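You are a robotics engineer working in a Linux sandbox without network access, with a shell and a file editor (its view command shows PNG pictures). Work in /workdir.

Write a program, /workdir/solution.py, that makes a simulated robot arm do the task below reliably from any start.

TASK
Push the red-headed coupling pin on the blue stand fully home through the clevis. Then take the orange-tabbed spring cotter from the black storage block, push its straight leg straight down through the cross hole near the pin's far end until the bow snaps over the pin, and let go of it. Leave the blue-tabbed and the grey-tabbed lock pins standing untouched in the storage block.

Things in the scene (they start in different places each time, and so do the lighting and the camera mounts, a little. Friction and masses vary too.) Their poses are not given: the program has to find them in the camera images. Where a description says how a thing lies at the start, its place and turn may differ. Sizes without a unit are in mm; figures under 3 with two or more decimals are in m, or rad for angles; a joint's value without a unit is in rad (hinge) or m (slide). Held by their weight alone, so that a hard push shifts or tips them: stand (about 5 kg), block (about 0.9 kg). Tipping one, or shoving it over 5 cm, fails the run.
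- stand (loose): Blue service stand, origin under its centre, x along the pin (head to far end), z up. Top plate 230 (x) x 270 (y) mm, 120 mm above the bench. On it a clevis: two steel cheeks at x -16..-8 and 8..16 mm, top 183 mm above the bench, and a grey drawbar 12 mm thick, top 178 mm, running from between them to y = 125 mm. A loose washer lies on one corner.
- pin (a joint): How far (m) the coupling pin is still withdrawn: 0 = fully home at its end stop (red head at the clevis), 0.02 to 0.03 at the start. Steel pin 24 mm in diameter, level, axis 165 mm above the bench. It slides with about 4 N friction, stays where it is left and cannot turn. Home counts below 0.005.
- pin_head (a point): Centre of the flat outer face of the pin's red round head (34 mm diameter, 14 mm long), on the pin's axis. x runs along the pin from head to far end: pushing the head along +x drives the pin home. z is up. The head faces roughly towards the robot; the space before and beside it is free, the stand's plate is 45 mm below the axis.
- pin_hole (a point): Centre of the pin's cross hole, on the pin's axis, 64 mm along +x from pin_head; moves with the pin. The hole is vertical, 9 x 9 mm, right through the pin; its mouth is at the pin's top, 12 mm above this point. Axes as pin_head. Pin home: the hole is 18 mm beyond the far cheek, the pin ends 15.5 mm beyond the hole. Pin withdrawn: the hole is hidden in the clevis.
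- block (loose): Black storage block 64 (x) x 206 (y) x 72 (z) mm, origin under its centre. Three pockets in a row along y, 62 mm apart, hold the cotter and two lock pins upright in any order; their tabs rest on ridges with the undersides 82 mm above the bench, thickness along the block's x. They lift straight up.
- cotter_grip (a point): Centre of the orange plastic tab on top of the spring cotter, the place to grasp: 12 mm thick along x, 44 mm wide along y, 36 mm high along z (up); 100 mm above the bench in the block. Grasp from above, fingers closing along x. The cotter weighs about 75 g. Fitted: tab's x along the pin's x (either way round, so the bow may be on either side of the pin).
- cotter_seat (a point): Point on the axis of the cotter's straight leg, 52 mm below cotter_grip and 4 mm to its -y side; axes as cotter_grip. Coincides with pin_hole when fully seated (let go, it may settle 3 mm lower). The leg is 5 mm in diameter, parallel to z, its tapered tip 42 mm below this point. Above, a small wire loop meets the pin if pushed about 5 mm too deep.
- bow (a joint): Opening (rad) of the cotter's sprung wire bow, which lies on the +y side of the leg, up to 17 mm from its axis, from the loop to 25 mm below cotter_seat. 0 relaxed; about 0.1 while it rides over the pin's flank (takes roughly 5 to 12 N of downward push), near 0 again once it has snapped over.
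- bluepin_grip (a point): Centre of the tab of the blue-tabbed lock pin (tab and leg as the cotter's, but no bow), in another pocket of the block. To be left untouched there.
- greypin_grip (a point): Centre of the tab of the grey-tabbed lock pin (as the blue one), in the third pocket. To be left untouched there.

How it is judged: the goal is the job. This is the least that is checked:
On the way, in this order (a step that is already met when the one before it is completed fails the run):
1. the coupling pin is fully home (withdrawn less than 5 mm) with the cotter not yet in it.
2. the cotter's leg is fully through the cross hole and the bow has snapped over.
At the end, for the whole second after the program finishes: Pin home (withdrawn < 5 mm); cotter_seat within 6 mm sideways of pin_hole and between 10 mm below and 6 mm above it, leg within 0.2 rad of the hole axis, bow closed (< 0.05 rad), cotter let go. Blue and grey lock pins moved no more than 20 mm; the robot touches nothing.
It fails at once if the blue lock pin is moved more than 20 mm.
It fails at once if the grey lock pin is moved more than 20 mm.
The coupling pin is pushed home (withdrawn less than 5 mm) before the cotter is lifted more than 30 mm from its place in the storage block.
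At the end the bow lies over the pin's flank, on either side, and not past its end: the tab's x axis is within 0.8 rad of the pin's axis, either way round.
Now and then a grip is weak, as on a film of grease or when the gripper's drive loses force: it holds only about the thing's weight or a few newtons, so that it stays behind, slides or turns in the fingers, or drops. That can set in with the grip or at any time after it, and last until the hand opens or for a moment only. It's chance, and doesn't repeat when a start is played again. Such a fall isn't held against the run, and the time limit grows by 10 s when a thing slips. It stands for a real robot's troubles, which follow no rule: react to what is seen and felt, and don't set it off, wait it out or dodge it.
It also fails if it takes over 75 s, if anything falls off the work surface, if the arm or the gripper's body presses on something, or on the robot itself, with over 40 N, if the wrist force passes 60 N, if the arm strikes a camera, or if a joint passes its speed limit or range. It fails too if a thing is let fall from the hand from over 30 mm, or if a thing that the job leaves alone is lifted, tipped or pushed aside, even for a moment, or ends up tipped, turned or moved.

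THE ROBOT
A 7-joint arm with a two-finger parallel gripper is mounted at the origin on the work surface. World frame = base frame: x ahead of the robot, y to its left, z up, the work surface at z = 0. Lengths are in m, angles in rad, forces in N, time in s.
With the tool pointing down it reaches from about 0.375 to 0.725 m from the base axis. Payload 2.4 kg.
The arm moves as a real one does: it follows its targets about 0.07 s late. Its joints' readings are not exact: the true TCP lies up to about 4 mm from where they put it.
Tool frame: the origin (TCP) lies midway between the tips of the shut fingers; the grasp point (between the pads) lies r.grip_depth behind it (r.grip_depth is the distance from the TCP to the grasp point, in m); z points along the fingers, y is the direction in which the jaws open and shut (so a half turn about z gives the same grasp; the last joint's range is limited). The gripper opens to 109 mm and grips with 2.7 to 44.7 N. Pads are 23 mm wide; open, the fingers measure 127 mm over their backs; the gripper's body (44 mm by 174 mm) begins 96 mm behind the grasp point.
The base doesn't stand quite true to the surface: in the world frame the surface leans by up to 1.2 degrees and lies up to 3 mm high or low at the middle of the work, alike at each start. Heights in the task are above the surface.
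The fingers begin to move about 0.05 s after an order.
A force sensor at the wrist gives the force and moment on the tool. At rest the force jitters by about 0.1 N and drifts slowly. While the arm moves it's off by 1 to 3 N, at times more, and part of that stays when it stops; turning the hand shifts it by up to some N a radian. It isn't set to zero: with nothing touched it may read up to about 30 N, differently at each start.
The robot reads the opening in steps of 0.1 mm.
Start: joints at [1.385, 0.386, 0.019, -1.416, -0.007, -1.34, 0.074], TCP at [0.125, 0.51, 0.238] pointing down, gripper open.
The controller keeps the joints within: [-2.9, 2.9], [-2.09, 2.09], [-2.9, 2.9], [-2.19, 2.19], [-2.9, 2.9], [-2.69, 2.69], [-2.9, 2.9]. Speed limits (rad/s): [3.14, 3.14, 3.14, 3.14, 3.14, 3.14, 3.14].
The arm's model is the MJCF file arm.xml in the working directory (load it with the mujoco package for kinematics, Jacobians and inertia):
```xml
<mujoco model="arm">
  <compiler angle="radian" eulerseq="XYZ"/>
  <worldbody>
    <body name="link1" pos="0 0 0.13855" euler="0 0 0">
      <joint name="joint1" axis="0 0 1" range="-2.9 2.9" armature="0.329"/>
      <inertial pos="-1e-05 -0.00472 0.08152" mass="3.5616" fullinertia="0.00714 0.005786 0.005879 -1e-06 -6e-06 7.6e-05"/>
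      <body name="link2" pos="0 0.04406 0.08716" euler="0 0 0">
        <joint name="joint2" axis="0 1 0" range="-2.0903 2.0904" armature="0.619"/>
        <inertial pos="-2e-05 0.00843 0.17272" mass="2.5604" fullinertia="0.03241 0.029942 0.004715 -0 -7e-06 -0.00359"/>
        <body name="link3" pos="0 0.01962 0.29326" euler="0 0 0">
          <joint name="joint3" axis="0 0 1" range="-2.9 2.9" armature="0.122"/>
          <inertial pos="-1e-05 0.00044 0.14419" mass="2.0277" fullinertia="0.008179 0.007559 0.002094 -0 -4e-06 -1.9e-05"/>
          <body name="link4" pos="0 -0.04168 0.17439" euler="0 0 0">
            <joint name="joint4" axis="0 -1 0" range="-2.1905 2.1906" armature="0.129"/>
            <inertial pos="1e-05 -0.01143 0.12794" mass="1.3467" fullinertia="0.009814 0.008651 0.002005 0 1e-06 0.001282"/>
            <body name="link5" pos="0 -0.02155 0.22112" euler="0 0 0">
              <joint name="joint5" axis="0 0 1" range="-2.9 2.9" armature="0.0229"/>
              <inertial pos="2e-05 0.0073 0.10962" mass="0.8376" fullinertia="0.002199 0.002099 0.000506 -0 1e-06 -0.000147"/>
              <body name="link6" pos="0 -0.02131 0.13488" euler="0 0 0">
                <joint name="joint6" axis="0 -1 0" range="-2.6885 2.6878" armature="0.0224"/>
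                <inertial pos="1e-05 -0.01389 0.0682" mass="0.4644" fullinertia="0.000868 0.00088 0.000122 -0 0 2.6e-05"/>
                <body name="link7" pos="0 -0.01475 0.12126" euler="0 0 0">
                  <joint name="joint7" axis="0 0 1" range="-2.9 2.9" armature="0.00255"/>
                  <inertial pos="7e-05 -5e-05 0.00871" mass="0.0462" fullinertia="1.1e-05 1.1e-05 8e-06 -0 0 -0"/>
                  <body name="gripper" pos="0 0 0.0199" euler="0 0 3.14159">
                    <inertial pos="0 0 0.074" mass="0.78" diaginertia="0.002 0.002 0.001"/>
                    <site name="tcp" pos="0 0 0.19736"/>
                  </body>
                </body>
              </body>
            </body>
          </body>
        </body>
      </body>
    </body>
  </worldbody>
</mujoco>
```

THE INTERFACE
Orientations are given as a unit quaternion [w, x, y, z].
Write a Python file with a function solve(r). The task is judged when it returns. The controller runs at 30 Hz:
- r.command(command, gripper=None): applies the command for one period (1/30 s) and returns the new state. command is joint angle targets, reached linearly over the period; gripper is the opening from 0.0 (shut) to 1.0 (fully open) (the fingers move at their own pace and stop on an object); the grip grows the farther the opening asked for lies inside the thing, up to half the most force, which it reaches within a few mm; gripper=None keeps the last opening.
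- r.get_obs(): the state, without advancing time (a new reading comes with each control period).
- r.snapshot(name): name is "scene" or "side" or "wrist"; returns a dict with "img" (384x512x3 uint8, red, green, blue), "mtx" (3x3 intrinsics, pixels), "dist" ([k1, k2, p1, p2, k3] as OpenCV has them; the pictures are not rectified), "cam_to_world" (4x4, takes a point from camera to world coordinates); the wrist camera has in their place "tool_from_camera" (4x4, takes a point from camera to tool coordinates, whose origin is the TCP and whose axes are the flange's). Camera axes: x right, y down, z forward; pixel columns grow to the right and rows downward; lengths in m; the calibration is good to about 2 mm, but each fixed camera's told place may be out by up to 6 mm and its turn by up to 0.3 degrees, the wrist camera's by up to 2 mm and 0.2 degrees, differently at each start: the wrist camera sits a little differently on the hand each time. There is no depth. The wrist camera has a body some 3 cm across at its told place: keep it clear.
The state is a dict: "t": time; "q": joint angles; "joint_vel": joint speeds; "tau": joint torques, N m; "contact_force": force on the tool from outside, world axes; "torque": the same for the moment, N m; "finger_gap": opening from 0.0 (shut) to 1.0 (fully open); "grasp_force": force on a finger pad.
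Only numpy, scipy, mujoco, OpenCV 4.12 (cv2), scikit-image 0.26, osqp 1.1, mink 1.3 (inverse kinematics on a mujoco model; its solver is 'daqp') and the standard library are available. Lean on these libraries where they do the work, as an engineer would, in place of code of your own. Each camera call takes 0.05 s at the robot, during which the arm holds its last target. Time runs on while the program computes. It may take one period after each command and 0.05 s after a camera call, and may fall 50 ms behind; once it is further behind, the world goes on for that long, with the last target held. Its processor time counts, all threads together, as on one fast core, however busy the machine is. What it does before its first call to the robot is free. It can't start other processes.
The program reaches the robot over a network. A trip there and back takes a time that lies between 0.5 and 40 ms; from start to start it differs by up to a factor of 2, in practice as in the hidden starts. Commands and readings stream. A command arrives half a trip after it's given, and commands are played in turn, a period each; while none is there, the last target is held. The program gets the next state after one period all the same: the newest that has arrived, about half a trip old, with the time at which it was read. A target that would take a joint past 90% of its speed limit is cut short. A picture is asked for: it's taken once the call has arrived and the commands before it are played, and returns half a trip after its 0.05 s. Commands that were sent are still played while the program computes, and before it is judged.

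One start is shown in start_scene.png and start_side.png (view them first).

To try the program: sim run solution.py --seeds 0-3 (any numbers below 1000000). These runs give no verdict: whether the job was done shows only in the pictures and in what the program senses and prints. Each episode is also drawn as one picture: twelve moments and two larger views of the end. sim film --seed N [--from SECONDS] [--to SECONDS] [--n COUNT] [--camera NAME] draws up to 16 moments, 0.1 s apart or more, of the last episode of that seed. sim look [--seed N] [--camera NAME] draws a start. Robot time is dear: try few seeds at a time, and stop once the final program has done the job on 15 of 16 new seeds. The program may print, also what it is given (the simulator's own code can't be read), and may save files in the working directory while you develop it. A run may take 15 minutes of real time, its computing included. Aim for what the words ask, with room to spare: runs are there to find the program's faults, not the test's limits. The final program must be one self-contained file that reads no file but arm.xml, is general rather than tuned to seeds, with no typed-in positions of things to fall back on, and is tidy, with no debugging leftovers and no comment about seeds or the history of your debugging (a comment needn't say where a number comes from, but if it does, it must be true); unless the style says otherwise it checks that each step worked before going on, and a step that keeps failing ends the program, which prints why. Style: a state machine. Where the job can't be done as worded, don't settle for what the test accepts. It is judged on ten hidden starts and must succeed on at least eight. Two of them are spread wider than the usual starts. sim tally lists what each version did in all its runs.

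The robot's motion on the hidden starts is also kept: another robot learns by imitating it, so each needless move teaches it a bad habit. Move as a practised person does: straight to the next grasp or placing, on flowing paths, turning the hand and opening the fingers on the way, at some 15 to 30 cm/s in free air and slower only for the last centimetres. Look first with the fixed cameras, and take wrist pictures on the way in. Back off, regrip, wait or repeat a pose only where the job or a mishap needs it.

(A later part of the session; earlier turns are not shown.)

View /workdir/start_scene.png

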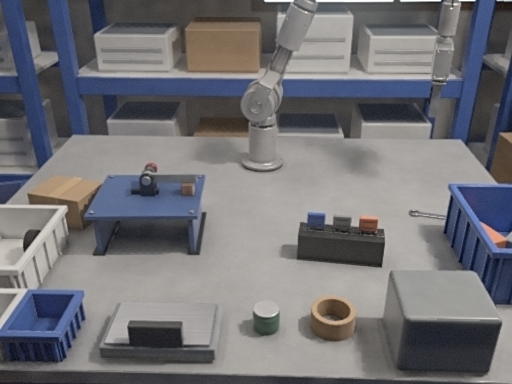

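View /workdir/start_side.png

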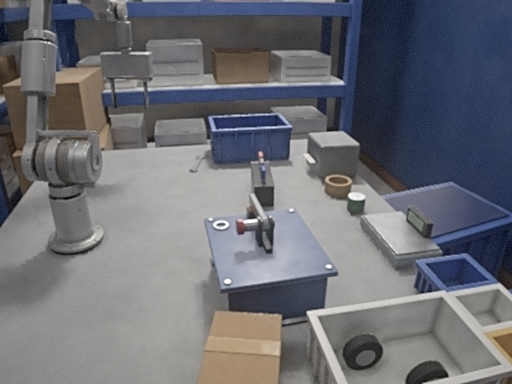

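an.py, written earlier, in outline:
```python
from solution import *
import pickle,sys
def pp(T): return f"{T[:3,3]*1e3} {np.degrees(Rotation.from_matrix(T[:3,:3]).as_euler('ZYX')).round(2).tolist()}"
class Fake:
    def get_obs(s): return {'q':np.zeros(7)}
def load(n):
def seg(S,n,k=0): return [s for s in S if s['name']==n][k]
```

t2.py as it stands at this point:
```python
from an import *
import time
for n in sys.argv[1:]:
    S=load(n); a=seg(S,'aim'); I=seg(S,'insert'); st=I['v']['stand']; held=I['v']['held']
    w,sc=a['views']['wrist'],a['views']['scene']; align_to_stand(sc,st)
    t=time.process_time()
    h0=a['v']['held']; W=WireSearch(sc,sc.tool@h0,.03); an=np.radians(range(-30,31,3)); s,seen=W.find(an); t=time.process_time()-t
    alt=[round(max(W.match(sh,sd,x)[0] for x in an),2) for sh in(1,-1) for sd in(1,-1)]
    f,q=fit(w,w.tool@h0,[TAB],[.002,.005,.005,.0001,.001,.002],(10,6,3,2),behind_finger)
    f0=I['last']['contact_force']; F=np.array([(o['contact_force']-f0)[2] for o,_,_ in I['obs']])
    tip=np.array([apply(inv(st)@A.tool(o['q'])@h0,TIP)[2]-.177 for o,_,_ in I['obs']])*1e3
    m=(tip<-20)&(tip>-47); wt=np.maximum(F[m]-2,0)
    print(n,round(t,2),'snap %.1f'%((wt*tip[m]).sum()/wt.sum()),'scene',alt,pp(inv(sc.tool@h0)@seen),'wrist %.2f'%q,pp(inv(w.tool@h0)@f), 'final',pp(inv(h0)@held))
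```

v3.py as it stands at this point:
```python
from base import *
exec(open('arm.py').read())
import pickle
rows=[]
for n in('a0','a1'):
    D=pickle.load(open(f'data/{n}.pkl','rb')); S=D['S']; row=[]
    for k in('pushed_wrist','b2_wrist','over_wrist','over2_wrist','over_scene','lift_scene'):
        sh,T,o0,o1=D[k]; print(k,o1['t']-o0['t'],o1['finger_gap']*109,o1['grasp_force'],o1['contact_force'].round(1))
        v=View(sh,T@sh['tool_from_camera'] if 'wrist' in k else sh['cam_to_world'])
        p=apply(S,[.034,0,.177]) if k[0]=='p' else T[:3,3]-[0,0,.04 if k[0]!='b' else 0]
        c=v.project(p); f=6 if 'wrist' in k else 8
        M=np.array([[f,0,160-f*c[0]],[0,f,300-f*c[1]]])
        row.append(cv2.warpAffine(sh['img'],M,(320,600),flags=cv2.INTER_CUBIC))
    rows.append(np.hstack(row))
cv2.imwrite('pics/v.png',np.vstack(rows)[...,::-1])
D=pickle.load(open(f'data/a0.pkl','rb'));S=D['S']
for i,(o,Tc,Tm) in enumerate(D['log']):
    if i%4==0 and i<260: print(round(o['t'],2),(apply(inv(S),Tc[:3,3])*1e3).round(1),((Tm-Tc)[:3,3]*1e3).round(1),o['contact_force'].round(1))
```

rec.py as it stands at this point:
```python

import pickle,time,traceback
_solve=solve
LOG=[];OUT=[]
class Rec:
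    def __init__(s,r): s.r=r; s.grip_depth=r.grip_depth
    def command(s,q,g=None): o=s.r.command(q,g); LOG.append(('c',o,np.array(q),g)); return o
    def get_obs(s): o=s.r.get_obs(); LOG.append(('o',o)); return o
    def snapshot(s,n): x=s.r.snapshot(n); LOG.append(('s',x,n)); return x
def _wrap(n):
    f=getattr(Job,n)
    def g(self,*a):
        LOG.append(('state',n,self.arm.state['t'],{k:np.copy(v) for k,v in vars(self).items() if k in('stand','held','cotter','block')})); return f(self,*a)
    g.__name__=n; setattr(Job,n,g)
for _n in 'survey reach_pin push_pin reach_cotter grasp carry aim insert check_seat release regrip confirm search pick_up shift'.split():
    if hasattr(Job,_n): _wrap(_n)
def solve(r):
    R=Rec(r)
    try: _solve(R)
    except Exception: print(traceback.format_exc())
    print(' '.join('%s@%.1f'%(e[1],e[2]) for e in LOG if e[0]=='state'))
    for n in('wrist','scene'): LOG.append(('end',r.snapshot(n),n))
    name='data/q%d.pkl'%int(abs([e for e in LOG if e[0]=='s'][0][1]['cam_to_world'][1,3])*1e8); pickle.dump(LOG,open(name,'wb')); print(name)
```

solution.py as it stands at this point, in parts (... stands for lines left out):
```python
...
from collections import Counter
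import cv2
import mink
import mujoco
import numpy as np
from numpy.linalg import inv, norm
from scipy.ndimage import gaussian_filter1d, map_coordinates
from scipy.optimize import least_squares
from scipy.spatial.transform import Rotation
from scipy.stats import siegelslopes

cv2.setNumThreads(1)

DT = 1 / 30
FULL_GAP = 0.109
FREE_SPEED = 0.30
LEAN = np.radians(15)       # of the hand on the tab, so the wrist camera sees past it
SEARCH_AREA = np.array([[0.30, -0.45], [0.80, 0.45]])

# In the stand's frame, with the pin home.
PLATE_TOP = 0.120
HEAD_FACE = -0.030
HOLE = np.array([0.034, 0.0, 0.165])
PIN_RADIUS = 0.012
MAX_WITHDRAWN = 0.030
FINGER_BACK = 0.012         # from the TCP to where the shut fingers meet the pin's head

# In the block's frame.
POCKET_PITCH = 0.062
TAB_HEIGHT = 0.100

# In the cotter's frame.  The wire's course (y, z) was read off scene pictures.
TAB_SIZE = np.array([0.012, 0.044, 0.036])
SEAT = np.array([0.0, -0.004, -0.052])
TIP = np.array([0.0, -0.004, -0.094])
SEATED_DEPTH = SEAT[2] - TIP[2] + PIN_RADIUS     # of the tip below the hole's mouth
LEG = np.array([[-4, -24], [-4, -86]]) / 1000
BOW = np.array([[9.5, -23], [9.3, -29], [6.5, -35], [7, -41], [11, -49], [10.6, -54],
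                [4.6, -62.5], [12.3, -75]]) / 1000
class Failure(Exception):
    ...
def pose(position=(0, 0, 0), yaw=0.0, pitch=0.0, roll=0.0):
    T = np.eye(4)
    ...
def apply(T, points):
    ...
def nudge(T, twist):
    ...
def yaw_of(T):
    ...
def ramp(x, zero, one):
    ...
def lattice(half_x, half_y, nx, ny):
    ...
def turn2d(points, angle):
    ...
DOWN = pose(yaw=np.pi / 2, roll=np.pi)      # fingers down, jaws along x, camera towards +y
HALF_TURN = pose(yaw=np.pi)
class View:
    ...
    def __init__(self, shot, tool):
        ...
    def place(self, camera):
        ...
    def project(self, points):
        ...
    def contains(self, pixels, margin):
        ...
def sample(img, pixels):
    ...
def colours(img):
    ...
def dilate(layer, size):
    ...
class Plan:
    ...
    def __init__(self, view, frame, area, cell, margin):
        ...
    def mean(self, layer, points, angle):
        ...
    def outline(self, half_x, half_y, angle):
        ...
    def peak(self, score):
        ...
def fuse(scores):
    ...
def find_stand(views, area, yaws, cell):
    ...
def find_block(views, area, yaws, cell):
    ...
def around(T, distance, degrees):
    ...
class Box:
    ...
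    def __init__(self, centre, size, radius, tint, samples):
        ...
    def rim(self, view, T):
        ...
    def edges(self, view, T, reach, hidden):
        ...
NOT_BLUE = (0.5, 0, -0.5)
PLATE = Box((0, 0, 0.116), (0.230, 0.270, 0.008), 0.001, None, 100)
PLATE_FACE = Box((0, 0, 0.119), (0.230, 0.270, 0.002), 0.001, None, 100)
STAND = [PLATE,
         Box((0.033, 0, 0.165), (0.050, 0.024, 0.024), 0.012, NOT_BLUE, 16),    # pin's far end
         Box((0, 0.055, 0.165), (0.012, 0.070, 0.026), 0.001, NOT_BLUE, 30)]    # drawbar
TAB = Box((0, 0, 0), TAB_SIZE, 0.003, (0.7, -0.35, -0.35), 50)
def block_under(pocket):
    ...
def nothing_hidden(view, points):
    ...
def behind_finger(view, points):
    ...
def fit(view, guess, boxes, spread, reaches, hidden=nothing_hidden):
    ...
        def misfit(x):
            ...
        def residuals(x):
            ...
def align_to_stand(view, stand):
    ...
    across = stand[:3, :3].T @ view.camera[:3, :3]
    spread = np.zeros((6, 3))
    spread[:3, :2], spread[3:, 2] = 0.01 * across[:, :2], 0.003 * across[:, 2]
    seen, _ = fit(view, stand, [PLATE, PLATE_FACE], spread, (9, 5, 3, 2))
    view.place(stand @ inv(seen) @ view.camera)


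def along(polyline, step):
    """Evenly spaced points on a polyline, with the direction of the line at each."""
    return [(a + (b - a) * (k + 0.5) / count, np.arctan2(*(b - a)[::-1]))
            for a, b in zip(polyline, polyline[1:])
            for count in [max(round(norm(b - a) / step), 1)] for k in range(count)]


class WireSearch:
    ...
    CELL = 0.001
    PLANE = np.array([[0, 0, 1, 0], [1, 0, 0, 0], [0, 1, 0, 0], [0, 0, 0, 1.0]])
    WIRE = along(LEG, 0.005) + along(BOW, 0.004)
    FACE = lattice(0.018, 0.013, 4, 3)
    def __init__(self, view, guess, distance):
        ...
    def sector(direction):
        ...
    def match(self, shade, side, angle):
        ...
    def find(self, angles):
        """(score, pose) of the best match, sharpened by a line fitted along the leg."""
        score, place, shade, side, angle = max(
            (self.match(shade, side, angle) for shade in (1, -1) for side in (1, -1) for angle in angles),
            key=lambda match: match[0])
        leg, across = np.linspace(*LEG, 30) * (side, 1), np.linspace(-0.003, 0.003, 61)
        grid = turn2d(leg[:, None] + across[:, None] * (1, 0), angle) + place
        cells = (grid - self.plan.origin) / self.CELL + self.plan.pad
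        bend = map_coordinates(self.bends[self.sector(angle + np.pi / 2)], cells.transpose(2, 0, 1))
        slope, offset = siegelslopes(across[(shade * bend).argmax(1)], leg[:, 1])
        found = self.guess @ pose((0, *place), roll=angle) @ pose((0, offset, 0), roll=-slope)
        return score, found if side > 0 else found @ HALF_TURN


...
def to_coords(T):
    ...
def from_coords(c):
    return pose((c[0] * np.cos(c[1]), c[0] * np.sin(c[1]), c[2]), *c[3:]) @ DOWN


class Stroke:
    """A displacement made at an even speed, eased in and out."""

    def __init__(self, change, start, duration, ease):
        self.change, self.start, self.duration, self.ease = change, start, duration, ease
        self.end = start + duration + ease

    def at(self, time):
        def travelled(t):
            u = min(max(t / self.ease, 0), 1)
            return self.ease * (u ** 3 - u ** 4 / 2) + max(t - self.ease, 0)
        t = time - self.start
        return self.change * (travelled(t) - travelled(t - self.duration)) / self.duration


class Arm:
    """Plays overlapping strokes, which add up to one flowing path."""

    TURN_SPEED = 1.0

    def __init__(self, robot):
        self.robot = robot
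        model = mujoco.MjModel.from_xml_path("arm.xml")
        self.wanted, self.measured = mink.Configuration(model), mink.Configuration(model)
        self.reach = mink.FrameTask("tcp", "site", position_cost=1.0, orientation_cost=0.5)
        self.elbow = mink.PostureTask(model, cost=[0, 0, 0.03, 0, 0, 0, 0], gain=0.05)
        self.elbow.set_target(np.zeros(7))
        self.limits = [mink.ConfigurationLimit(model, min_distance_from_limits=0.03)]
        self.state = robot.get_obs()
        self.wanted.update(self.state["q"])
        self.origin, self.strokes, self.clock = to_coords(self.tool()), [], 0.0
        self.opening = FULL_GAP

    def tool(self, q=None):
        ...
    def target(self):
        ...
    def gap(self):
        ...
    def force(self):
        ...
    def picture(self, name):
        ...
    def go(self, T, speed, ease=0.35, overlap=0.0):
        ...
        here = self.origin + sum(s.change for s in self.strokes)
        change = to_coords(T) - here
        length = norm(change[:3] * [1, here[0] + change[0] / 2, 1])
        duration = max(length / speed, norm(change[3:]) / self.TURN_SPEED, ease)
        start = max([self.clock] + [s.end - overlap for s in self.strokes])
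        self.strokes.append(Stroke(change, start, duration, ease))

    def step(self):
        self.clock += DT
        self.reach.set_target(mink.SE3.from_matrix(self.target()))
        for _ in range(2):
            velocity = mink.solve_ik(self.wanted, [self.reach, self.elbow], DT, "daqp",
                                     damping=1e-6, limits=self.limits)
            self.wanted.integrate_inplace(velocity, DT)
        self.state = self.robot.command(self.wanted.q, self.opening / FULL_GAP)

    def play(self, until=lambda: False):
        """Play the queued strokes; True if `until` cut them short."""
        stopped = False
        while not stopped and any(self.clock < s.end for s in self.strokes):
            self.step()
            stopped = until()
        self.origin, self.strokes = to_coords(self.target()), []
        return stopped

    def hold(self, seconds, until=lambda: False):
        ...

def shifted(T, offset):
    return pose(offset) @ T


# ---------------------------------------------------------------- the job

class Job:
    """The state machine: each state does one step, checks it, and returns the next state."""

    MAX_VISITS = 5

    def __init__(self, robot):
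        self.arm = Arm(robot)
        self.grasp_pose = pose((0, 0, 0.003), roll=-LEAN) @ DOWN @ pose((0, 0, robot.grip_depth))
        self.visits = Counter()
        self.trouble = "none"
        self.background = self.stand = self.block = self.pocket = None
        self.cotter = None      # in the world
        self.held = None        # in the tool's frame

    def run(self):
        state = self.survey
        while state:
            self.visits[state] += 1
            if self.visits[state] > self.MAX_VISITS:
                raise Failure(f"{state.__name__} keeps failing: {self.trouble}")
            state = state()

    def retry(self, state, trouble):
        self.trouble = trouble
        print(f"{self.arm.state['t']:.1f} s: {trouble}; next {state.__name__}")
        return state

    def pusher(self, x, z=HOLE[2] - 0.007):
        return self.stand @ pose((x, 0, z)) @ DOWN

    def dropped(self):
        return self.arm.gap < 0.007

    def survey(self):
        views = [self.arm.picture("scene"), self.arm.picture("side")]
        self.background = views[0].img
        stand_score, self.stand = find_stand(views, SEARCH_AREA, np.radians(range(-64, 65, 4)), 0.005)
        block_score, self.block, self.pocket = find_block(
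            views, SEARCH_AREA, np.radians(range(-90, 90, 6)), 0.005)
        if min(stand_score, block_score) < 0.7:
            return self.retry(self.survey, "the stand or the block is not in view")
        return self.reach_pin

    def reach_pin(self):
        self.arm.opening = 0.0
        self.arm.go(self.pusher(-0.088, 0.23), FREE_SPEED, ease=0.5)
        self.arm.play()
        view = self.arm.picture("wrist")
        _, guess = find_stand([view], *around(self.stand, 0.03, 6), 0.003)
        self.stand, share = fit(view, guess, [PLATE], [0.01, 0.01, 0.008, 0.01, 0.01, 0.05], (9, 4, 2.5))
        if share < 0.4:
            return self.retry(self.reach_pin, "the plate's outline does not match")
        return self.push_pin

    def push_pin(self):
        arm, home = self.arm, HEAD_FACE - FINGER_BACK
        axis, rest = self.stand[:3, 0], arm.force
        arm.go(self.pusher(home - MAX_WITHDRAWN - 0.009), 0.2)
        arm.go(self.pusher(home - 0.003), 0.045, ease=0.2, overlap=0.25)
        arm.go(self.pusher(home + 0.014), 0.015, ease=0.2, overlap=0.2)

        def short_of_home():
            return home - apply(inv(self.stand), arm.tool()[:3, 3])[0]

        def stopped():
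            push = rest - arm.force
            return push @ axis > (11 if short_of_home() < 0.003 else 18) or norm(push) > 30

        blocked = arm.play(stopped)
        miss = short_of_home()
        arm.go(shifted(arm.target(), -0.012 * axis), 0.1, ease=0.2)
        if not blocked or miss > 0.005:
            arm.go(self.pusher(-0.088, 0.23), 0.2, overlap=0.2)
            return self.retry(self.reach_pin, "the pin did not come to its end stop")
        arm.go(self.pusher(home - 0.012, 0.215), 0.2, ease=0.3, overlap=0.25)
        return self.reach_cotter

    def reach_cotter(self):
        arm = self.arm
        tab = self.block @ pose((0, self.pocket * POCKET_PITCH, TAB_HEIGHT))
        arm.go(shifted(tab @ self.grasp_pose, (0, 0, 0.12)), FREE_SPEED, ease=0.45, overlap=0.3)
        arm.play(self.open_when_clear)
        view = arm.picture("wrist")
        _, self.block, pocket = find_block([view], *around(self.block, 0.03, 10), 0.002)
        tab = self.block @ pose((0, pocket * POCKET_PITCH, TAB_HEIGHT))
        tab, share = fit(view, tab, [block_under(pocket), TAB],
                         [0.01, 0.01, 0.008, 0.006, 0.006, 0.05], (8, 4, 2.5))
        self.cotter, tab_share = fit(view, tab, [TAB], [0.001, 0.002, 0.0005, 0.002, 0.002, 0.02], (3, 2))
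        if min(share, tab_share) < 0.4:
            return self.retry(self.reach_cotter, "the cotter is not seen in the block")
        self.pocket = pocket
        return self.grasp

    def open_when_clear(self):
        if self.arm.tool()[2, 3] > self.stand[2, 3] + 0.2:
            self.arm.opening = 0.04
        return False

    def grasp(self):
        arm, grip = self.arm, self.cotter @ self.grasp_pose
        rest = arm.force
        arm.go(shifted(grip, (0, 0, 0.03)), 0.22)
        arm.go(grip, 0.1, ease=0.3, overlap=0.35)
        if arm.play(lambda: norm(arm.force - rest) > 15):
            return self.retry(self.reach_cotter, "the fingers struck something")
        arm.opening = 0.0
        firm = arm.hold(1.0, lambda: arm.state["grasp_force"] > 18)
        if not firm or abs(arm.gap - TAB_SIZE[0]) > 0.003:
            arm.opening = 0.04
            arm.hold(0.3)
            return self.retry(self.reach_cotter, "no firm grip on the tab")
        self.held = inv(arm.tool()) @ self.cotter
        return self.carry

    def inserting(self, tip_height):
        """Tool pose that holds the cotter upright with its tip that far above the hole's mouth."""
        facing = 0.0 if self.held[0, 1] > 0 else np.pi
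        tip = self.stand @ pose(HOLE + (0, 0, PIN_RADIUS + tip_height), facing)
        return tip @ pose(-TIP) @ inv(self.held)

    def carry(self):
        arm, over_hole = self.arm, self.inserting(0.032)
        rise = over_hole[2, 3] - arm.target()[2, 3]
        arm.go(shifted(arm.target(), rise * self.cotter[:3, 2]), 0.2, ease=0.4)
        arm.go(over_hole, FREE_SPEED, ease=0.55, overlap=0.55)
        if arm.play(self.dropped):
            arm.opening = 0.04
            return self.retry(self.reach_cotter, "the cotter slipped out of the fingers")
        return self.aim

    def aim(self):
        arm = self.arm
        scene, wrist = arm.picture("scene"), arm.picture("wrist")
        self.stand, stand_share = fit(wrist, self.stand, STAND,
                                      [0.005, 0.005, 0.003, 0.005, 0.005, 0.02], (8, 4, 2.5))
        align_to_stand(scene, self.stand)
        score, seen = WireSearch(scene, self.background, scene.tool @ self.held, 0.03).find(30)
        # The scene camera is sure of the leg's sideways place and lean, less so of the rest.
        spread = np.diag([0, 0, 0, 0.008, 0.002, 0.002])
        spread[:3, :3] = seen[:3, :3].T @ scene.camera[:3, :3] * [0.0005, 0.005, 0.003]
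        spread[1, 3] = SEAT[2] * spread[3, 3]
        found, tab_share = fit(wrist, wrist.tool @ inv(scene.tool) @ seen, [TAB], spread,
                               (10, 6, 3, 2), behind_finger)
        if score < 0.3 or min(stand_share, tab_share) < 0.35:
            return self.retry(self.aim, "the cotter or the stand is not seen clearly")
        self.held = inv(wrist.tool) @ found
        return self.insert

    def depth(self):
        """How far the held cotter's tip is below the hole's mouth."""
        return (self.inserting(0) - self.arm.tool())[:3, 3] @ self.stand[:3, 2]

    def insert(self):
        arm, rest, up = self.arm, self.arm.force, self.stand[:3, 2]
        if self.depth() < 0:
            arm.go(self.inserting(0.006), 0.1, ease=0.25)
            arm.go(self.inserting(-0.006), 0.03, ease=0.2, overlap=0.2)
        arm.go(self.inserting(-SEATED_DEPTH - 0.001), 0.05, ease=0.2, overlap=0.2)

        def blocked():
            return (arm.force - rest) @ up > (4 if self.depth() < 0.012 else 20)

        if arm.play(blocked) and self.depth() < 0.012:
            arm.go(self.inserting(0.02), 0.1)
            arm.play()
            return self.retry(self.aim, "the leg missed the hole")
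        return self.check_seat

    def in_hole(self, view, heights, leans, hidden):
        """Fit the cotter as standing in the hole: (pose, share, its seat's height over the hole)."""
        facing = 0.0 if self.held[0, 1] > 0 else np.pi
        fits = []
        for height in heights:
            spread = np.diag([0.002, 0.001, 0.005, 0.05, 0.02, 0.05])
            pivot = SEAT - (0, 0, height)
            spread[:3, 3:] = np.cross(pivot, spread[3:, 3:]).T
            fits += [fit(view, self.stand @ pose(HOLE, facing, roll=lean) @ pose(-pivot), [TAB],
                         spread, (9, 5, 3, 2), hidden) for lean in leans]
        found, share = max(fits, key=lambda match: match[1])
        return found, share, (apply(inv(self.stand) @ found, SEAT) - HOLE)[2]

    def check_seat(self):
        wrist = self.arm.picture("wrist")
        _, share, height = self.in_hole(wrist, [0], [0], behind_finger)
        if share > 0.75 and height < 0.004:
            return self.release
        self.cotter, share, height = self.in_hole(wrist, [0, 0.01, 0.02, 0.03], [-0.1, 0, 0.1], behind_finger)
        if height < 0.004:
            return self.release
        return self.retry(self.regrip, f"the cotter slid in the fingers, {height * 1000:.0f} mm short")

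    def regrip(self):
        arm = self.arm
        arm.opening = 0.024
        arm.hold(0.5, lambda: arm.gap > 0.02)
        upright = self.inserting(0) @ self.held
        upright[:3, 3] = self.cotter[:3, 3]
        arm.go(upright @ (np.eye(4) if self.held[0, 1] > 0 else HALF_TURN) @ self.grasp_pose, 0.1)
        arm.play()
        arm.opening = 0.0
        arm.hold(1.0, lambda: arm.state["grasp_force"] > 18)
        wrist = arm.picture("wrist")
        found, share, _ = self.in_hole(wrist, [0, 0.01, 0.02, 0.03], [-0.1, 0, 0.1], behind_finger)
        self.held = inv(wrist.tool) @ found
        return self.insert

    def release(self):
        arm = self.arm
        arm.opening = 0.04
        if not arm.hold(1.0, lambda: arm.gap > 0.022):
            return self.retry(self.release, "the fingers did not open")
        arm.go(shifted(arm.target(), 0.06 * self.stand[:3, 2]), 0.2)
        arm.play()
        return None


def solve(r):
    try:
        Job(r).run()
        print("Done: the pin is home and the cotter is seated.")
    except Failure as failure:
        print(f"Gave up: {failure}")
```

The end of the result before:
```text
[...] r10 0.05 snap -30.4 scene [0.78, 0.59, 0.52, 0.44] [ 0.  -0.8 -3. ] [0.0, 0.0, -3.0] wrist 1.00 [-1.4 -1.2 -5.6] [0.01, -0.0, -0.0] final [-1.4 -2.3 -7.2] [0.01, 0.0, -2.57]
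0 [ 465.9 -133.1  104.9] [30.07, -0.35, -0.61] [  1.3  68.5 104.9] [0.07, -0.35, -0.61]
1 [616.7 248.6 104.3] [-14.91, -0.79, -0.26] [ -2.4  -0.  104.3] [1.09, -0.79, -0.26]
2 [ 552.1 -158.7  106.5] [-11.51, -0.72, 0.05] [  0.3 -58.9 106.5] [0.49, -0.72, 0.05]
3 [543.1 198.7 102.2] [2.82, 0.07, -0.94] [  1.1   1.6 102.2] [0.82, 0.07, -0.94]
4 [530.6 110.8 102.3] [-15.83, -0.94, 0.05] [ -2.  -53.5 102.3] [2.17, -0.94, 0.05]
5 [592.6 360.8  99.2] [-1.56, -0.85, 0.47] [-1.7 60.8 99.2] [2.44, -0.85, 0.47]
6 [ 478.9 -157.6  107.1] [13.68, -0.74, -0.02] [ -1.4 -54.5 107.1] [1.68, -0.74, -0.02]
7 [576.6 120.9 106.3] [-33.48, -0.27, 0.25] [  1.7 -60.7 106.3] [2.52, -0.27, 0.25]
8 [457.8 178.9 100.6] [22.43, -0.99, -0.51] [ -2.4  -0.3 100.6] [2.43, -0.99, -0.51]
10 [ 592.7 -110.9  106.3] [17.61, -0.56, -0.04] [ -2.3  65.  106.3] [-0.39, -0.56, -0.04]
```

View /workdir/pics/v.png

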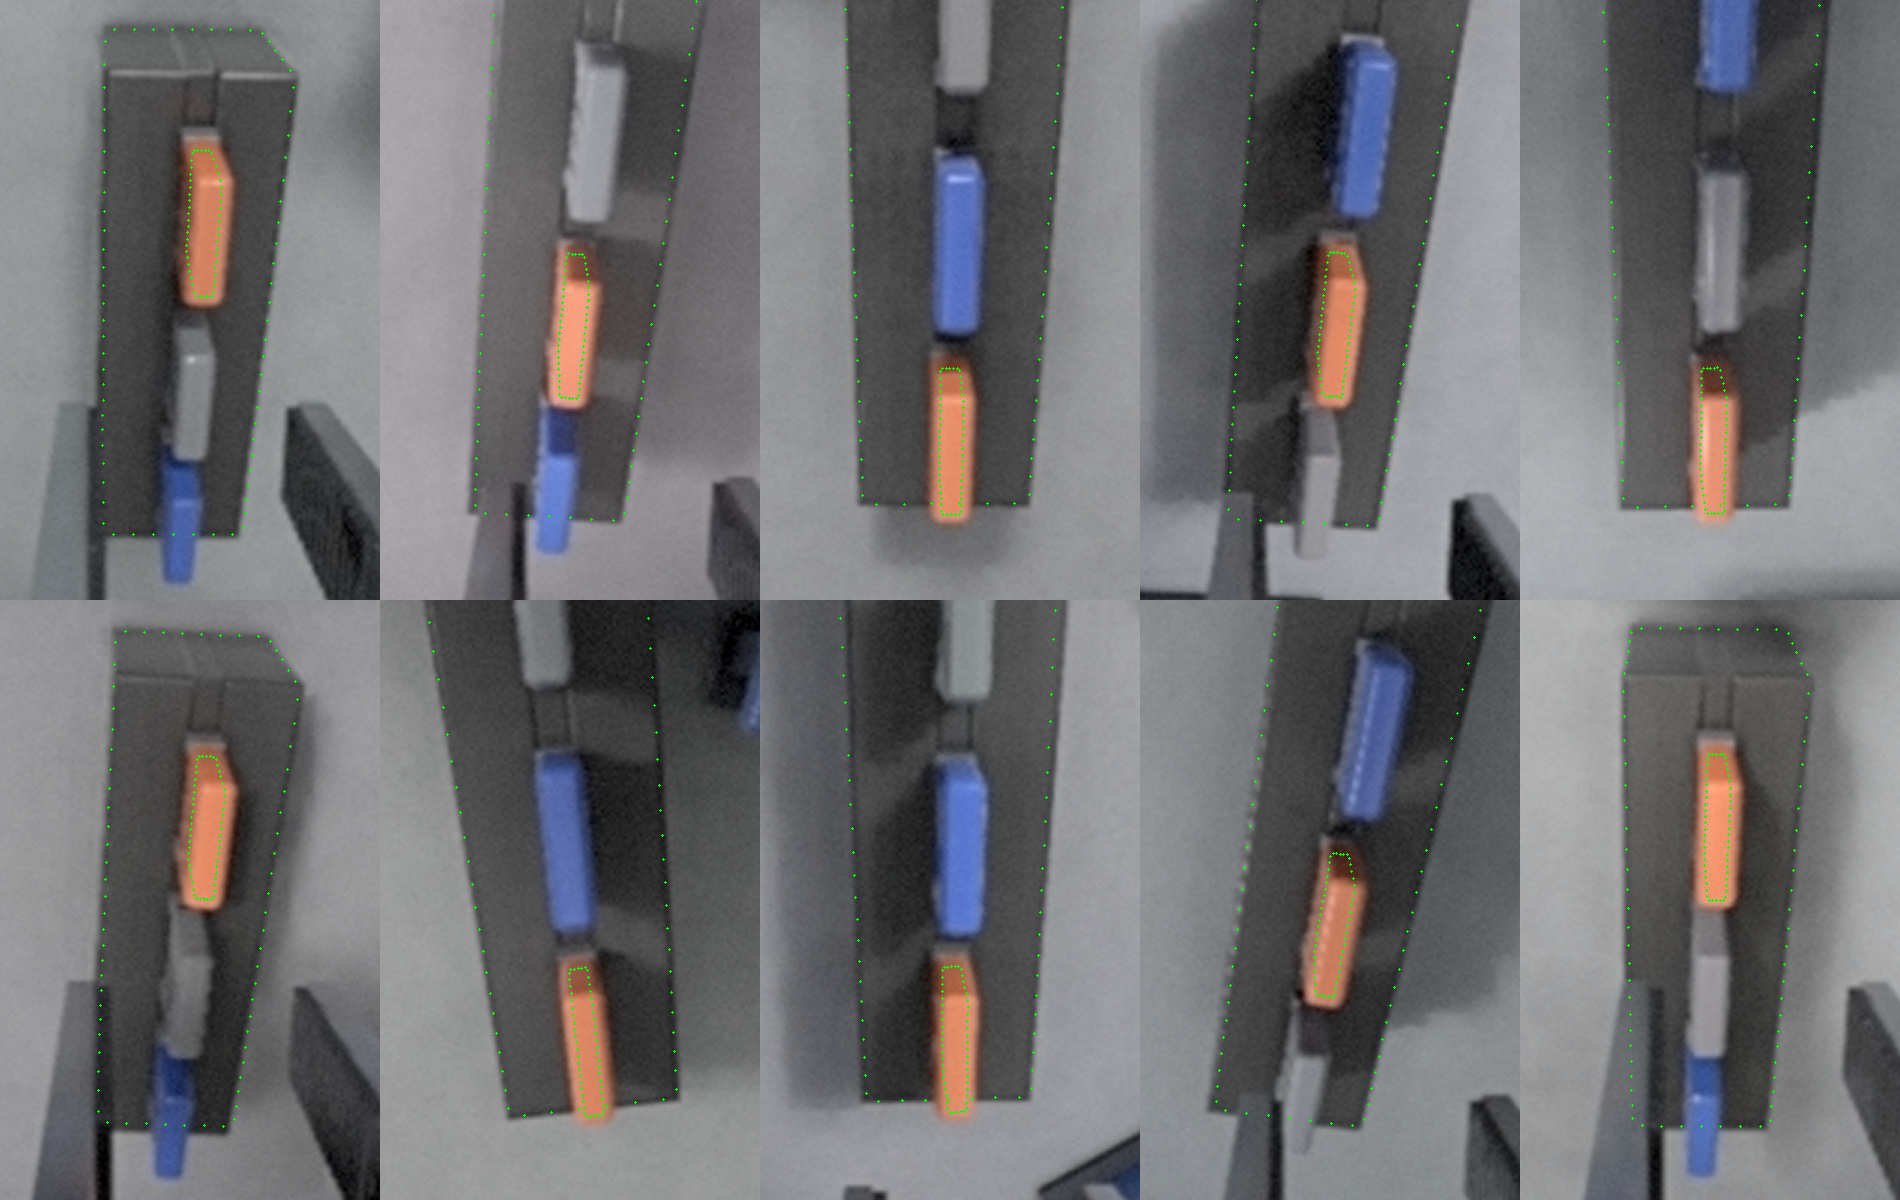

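```bash
cd /workdir; python - <<'E'
s=open('solution.py').read()
s=s.replace("LEAN = np.radians(15)       # of the hand on the tab, so the wrist camera sees past it\n","")
s=s.replace("FINGER_BACK = 0.012 ","FINGER_BACK = 0.011 ").replace("PIN_RADIUS = 0.012\n","PIN_RADIUS = 0.012\nPIN_END = 0.0495\n")
s=s.replace("leg, across = np.linspace(*LEG, 30) * (side, 1),","leg, across = np.linspace(*LEG, 30)[4:] * (side, 1),")
s=s.replace('''def along(polyline''','''def pin_withdrawn(view, stand):
    """How far the pin's far end is seen short of its place when home."""
    xs = np.arange(0.010, 0.0651, 0.0005)
    crest = np.array([[(x, y, HOLE[2] + PIN_RADIUS) for y in (-0.002, 0.001, 0.004)] for x in xs])
    colour = sample(view.img, view.project(apply(stand, crest))).mean(1)
    steel = -(colour[:, 2] - colour[:, 0]) / (colour[:, 2] + 10)
    steps = [steel[k - 8:k].mean() - steel[k:k + 22].mean() for k in range(8, len(xs) - 18)]
    return PIN_END - xs[8 + np.argmax(steps)]


def along(polyline''')
s=s.replace('''    TURN_SPEED = 1.0
''','''    TURN_SPEED = 1.0
    SHOULDER = np.array([0, 0, 0.2257])
    WRIST = np.array([0, 0, -0.3385])       # joint 6, in the tool's frame
    MAX_STRETCH = 0.810                     # shoulder to wrist, the elbow still a little bent
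''')
s=s.replace('''        self.wanted, self.measured =''','''        model.jnt_range[3, 1] = -0.2
        self.wanted, self.measured =''')
s=s.replace('''        self.opening = FULL_GAP
''','''        self.opening = FULL_GAP
''')
s=s.replace('''    def step(self):
        self.clock += DT
        self.reach.set_target(mink.SE3.from_matrix(self.target()))''','''    def within_reach(self, T):
        """T, tipped outwards about the carried cotter's tip where the elbow would straighten."""
        pivot = apply(T, (0, 0, 0.08))
        span = apply(T, self.WRIST) - self.SHOULDER
        excess = 0.004 * np.logaddexp(0, (norm(span) - self.MAX_STRETCH) / 0.004)
        axis = np.cross(span / norm(span), apply(T, self.WRIST) - pivot)
        tip = nudge(pose(pivot), np.r_[0, 0, 0, axis * excess / max(axis @ axis, 0.05)])
        return tip @ pose(-pivot) @ T

    def step(self):
        self.clock += DT
        self.reach.set_target(mink.SE3.from_matrix(self.within_reach(self.target())))''')
a=s.index("class Job:")
s=s[:a]+'''class Job:
    """The state machine: each state does one step, checks it, and returns the next state."""

    MAX_VISITS = 5
    OPEN = 0.04             # finger gap for coming onto the tab and leaving it

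    def __init__(self, robot):
        self.arm = Arm(robot)
        self.grasp_pose = pose((0, 0, 0.003)) @ DOWN @ pose((0, 0, robot.grip_depth))
        self.visits = Counter()
        self.trouble = "no cause noted"
        self.stand = self.block = self.pocket = None
        self.cotter = None      # in the world, where it was last seen out of the hand
        self.held = None        # in the tool's frame

    def run(self):
        state = self.survey
        while state:
            self.visits[state] += 1
            if self.visits[state] > self.MAX_VISITS:
                raise Failure(f"{state.__name__} keeps failing: {self.trouble}")
            state = state()

    def retry(self, state, trouble):
        self.trouble = trouble
        print(f"{self.arm.state['t']:.1f} s: {trouble}; next: {state.__name__}")
        return state

    # -- poses and checks that the states share

    def pusher(self, withdrawn, height=HOLE[2] - 0.007):
        """Tool pose with the shut fingers at the head of a pin withdrawn that far."""
        return self.stand @ pose((HEAD_FACE - FINGER_BACK - withdrawn, 0, height)) @ DOWN

    def gripping(self, cotter):
        """Tool pose on an upright tab, whichever way its bow faces."""
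        return (cotter if cotter[0, 0] > 0 else cotter @ HALF_TURN) @ self.grasp_pose

    def facing(self):
        """The cotter's yaw on the stand, given which way round it is held."""
        return 0.0 if self.held[1, 0] > 0 else np.pi

    def inserting(self, depth):
        """Tool pose that holds the cotter upright, its tip that far below the hole's mouth."""
        tip = self.stand @ pose(HOLE + (0, 0, PIN_RADIUS - depth), self.facing())
        return tip @ pose(-TIP) @ inv(self.held)

    def depth(self):
        """How far the held cotter's tip is below the hole's mouth."""
        return HOLE[2] + PIN_RADIUS - apply(inv(self.stand) @ self.arm.tool() @ self.held, TIP)[2]

    def dropped(self):
        return self.arm.gap < 0.007

    def close_on(self, width):
        """Shut the fingers; True if they grip something of that width firmly."""
        arm = self.arm
        arm.opening = 0.0
        return arm.hold(1.0, lambda: arm.state["grasp_force"] > 18) and abs(arm.gap - width) < 0.004

    def open_to(self, gap):
        """Open the fingers; True once they are well on their way."""
        arm, enough = self.arm, min(gap - 0.003, self.arm.gap + 0.02)
        arm.opening = gap
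        return arm.hold(1.0, lambda: arm.gap > enough)

    def see_in_hole(self, view, hidden):
        """Fit the cotter as standing in the hole: (pose, share, how far it is from seated)."""
        def fitted(height, lean):
            pivot = SEAT - (0, 0, height)
            spread = np.diag([0.002, 0.001, 0.005, 0.04, 0.04, 0.06])
            spread[:3, 3:] = np.cross(pivot, spread[3:, 3:]).T
            guess = self.stand @ pose(HOLE, self.facing(), roll=lean) @ pose(-pivot)
            found, share = fit(view, guess, [TAB], spread, (9, 5, 3, 2), hidden)
            return found, share, (apply(inv(self.stand) @ found, SEAT) - HOLE)[2]

        seated = fitted(0, 0)
        if seated[1] > 0.85:
            return seated
        return max([seated] + [fitted(height, lean) for height in (0, 0.012, 0.024)
                               for lean in (-0.12, 0, 0.12)], key=lambda match: match[1])

    # -- the pin

    def survey(self):
        views = [self.arm.picture("scene"), self.arm.picture("side")]
        stand_score, self.stand = find_stand(views, SEARCH_AREA, np.radians(range(-64, 65, 4)), 0.005)
        block_score, self.block, self.pocket = find_block(
            views, SEARCH_AREA, np.radians(range(-90, 90, 6)), 0.005)
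        if min(stand_score, block_score) < 0.7:
            return self.retry(self.survey, "the stand or the block is not in view")
        return self.reach_pin

    def reach_pin(self):
        arm = self.arm
        arm.opening = 0.0
        arm.go(self.pusher(0.047, 0.23), FREE_SPEED, ease=0.5, overlap=0.2)
        arm.play()
        view = arm.picture("wrist")
        _, guess = find_stand([view], *around(self.stand, 0.03, 6), 0.003)
        self.stand, share = fit(view, guess, [PLATE], [0.01, 0.01, 0.008, 0.01, 0.01, 0.05], (9, 4, 2.5))
        if share < 0.4:
            return self.retry(self.reach_pin, "the plate's outline does not match")
        arm.go(self.pusher(MAX_WITHDRAWN + 0.010), 0.2)
        return self.push_pin

    def push_pin(self):
        """The stand may slide under little more force than the pin, so the travel is limited too."""
        arm, axis, rest = self.arm, self.stand[:3, 0], self.arm.force
        arm.go(self.pusher(0.003), 0.045, ease=0.2, overlap=0.25)
        arm.go(self.pusher(-0.008), 0.02, ease=0.15, overlap=0.17)
        sliding = []

        def at_stop():
            push = (rest - arm.force) @ axis
            to_go = (self.pusher(0) - arm.tool())[:3, 3] @ axis
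            if 0.003 < to_go < 0.018:
                sliding.append(push)
            return (to_go < 0.003 and push > np.median(sliding or [4]) + 3.5) or norm(rest - arm.force) > 25

        arm.play(at_stop)
        view = arm.picture("wrist")
        seen, _ = fit(view, self.stand, [PLATE], [0.005, 0.005, 0.002, 0.003, 0.003, 0.02], (9, 4, 2.5))
        withdrawn = pin_withdrawn(view, seen)
        arm.go(shifted(arm.target(), -0.012 * axis), 0.1, ease=0.2)
        if withdrawn > 0.003:
            return self.retry(self.reach_pin, f"the pin is still withdrawn {withdrawn * 1000:.0f} mm")
        arm.go(self.pusher(0.012, 0.215), 0.2, ease=0.3, overlap=0.25)
        return self.reach_cotter

    # -- the cotter

    def reach_cotter(self):
        arm = self.arm
        tab = self.block @ pose((0, self.pocket * POCKET_PITCH, TAB_HEIGHT))
        arm.go(shifted(self.gripping(tab), (0, 0, 0.125)), FREE_SPEED, ease=0.45, overlap=0.3)
        arm.play(until=lambda: arm.tool()[2, 3] > self.stand[2, 3] + 0.2, keep_rest=True)
        arm.opening = self.OPEN
        arm.play()
        return self.sight_cotter

    def sight_cotter(self):
        view = self.arm.picture("wrist")
        _, block, pocket = find_block([view], *around(self.block, 0.03, 10), 0.002)
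        tab, block_share = fit(view, block @ pose((0, pocket * POCKET_PITCH, TAB_HEIGHT)),
                               [block_under(pocket), TAB], [0.01, 0.01, 0.008, 0.006, 0.006, 0.05],
                               (8, 4, 2.5))
        self.cotter, tab_share = fit(view, tab, [TAB], [0.001, 0.002, 0.0005, 0.002, 0.002, 0.02], (3, 2))
        if min(block_share, tab_share) < 0.4:
            return self.retry(self.search if self.held is not None else self.reach_cotter,
                              "the cotter is not seen in the block")
        self.block, self.pocket = block, pocket
        return self.grasp

    def grasp(self):
        arm, grip, rest = self.arm, self.gripping(self.cotter), self.arm.force
        if arm.target()[2, 3] > grip[2, 3] + 0.04:
            arm.go(shifted(grip, (0, 0, 0.03)), 0.22)
        arm.go(grip, 0.1, ease=0.3, overlap=0.35)
        if arm.play(lambda: norm(arm.force - rest) > 12):
            return self.retry(self.reach_cotter, "the fingers struck something")
        if not self.close_on(TAB_SIZE[0]):
            self.open_to(self.OPEN)
            return self.retry(self.sight_cotter, "no firm grip on the tab")
        self.held = inv(arm.tool()) @ self.cotter
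        return self.carry

    def carry(self):
        arm, over_hole = self.arm, self.inserting(-0.032)
        rise = over_hole[2, 3] - arm.target()[2, 3]
        arm.go(shifted(arm.target(), rise * self.cotter[:3, 2]), 0.2, ease=0.4)
        arm.go(over_hole, FREE_SPEED, ease=0.55, overlap=0.55)
        if not arm.play(self.dropped):
            return self.aim
        self.open_to(self.OPEN)
        over_pocket = norm((arm.tool() - self.cotter)[:2, 3]) < 0.02
        return self.retry(self.sight_cotter if over_pocket else self.search,
                          "the cotter slipped out of the fingers")

    def aim(self):
        arm = self.arm
        scene, wrist = arm.picture("scene"), arm.picture("wrist")
        if self.dropped():
            return self.retry(self.search, "the cotter slipped out of the fingers")
        self.stand, stand_share = fit(wrist, self.stand, STAND,
                                      [0.005, 0.005, 0.003, 0.005, 0.005, 0.02], (9, 4, 2.5))
        align_to_stand(scene, self.stand)
        score, seen = WireSearch(scene, scene.tool @ self.held, 0.03).find(np.radians(range(-30, 31, 3)))
        # The scene camera tells the bow's side and the leg's lean; the wrist camera, the place.
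        spread = np.diag([0, 0, 0, 0.002, 0.002, 0.002])
        spread[:3, :3] = seen[:3, :3].T @ scene.camera[:3, :3] * [0.0015, 0.005, 0.003]
        found, tab_share = fit(wrist, wrist.tool @ inv(scene.tool) @ seen, [TAB], spread,
                               (10, 6, 3, 2), behind_finger)
        if score < 0.35 or min(stand_share, tab_share) < 0.35:
            return self.retry(self.aim, "the cotter or the stand is not seen clearly")
        self.held = inv(wrist.tool) @ found
        return self.insert

    def insert(self):
        arm, rest, up = self.arm, self.arm.force, self.stand[:3, 2]
        if self.depth() < 0:
            arm.go(self.inserting(-0.006), 0.1, ease=0.25)
            arm.go(self.inserting(0.006), 0.03, ease=0.2, overlap=0.2)
        arm.go(self.inserting(SEATED_DEPTH), 0.05, ease=0.2, overlap=0.2)

        def blocked():
            return (arm.force - rest) @ up > (4 if self.depth() < 0.012 else 20)

        stopped = arm.play(lambda: blocked() or self.dropped())
        if self.dropped():
            return self.retry(self.search, "the cotter slipped out of the fingers")
        if stopped and self.depth() < 0.012:
            arm.go(self.inserting(-0.025), 0.1)
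            arm.play()
            return self.retry(self.aim, "the leg missed the hole")
        return self.check_seat

    def check_seat(self):
        self.cotter, _, short = self.see_in_hole(self.arm.picture("wrist"), behind_finger)
        if short > 0.005:
            return self.retry(self.regrip, f"the cotter slid in the fingers and is {short * 1000:.0f} mm short")
        return self.release

    def regrip(self):
        """Take a fresh grip on a cotter that stands part of the way in the hole."""
        arm = self.arm
        self.open_to(0.024)
        arm.go(self.stand @ pose(apply(inv(self.stand), self.cotter[:3, 3])) @ self.grasp_pose, 0.1)
        arm.play()
        if not self.close_on(TAB_SIZE[0]):
            return self.retry(self.search, "no firm grip on the tab")
        view = arm.picture("wrist")
        self.held = inv(view.tool) @ self.see_in_hole(view, behind_finger)[0]
        return self.insert

    def release(self):
        arm = self.arm
        if not self.open_to(0.032):
            return self.retry(self.release, "the fingers did not open")
        arm.opening = self.OPEN
        arm.go(shifted(arm.target(), 0.06 * self.stand[:3, 2]), 0.2)
        arm.play()
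        return self.confirm

    def confirm(self):
        self.cotter, share, short = self.see_in_hole(self.arm.picture("wrist"), nothing_hidden)
        if share < 0.5:
            return self.retry(self.search, "the cotter is not seen in the hole")
        if short > 0.006:
            return self.retry(self.regrip, f"the cotter is {short * 1000:.0f} mm short")
        return None

    def search(self):
        raise Failure("lost")


def solve(r):
    try:
        Job(r).run()
        print("Done: the pin is home and the cotter is seated.")
    except Failure as failure:
        print(f"Gave up: {failure}")
'''
s=s.replace('''    def play(self, until=lambda: False):
        """Play the queued strokes; True if `until` cut them short."""''','''    def play(self, until=lambda: False, keep_rest=False):
        """Play the queued strokes; True if `until` cut them short."""''').replace('''        self.origin, self.strokes = to_coords(self.target()), []
''','''        if not keep_rest:
            self.origin, self.strokes = to_coords(self.target()), []
''')
open('solution.py','w').write(s)
E
sed -i 's/reach_cotter grasp/reach_cotter sight_cotter grasp/' rec.py
cat >> rec.py <<'E'
_see=Job.see_in_hole
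def _s2(self,v,h):
    x=_see(self,v,h); T=inv(self.stand)@x[0]; print('  in hole: share %.2f short %.1f'%(x[1],x[2]*1e3),np.degrees(Rotation.from_matrix(T[:3,:3]).as_euler('ZYX')).round(1)); return x
Job.see_in_hole=_s2
_pw=pin_withdrawn
def pin_withdrawn(v,s): x=_pw(v,s); print('  withdrawn %.1f'%(x*1e3)); return x
E
cat > t5.py <<'E'
from an import *
for n in 'a0','a1':
    D=pickle.load(open(f'data/{n}.pkl','rb'))
    for k in 'pre','pushed','up':
        v=View(*D[k+'_wrist'][:2]); S,q=fit(v,D['S'],[PLATE],[.005,.005,.008,.003,.003,.02],(9,4,2.5)); print(k,q,pin_withdrawn(v,S))
E
python t5.py; python t2.py r{0..10} | cut -c1-100
```

```text
pre 0.8732394366197183 0.030999999999999993
pushed 0.9247311827956989 0.0024999999999999675
up 0.8080808080808081 0.001999999999999967
pre 0.8450704225352113 0.022999999999999986
pushed 0.8695652173913043 0.001999999999999967
up 0.7878787878787878 0.001999999999999967
r0 0.06 snap -37.2 scene [0.79, 0.56, 0.53, 0.46] [ 0.  -0.5  0. ] [0.0, 0.0, -0.23] wrist 1.00 [ 0.
r1 0.06 snap -36.9 scene [0.82, 0.57, 0.53, 0.49] [0.  1.4 0. ] [0.0, 0.0, 0.0] wrist 1.00 [-1.6  0.
r2 0.06 snap -37.0 scene [0.8, 0.57, 0.53, 0.48] [-0.  -0.1 -1. ] [0.0, 0.0, -0.93] wrist 1.00 [ 0.1
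r3 0.06 snap -37.8 scene [0.69, 0.5, 0.45, 0.41] [-0.   2.4  4. ] [-0.0, 0.0, 0.42] wrist 0.94 [0.3 
r4 0.06 snap -34.5 scene [0.75, 0.59, 0.49, 0.45] [ 0.   2.4 -2. ] [0.0, 0.0, -1.57] wrist 0.88 [-0.
r5 0.06 snap -40.6 scene [0.84, 0.6, 0.56, 0.5] [0.  1.8 2. ] [0.0, 0.0, -0.47] wrist 1.00 [0.8 1.3 
r6 0.06 snap -36.3 scene [0.74, 0.54, 0.5, 0.41] [-0.   0.6 -2. ] [-0.0, 0.0, -1.34] wrist 1.00 [ 0.
r7 0.05 snap -36.1 scene [0.67, 0.47, 0.42, 0.37] [ 0.  -0.1  1. ] [-0.0, 0.0, 0.37] wrist 0.88 [-0.
r8 0.05 snap -38.3 scene [0.8, 0.59, 0.54, 0.47] [0.  3.2 1. ] [-0.0, 0.0, 0.0] wrist 0.91 [-1.   1.
r9 0.05 snap -37.7 scene [0.58, 0.44, 0.38, 0.35] [-0.   0.3 -2. ] [-0.0, 0.0, -0.07] wrist 0.94 [0.
r10 0.06 snap -30.4 scene [0.78, 0.59, 0.52, 0.44] [ 0.  -0.8 -3. ] [0.0, 0.0, -3.0] wrist 1.00 [-1.
```

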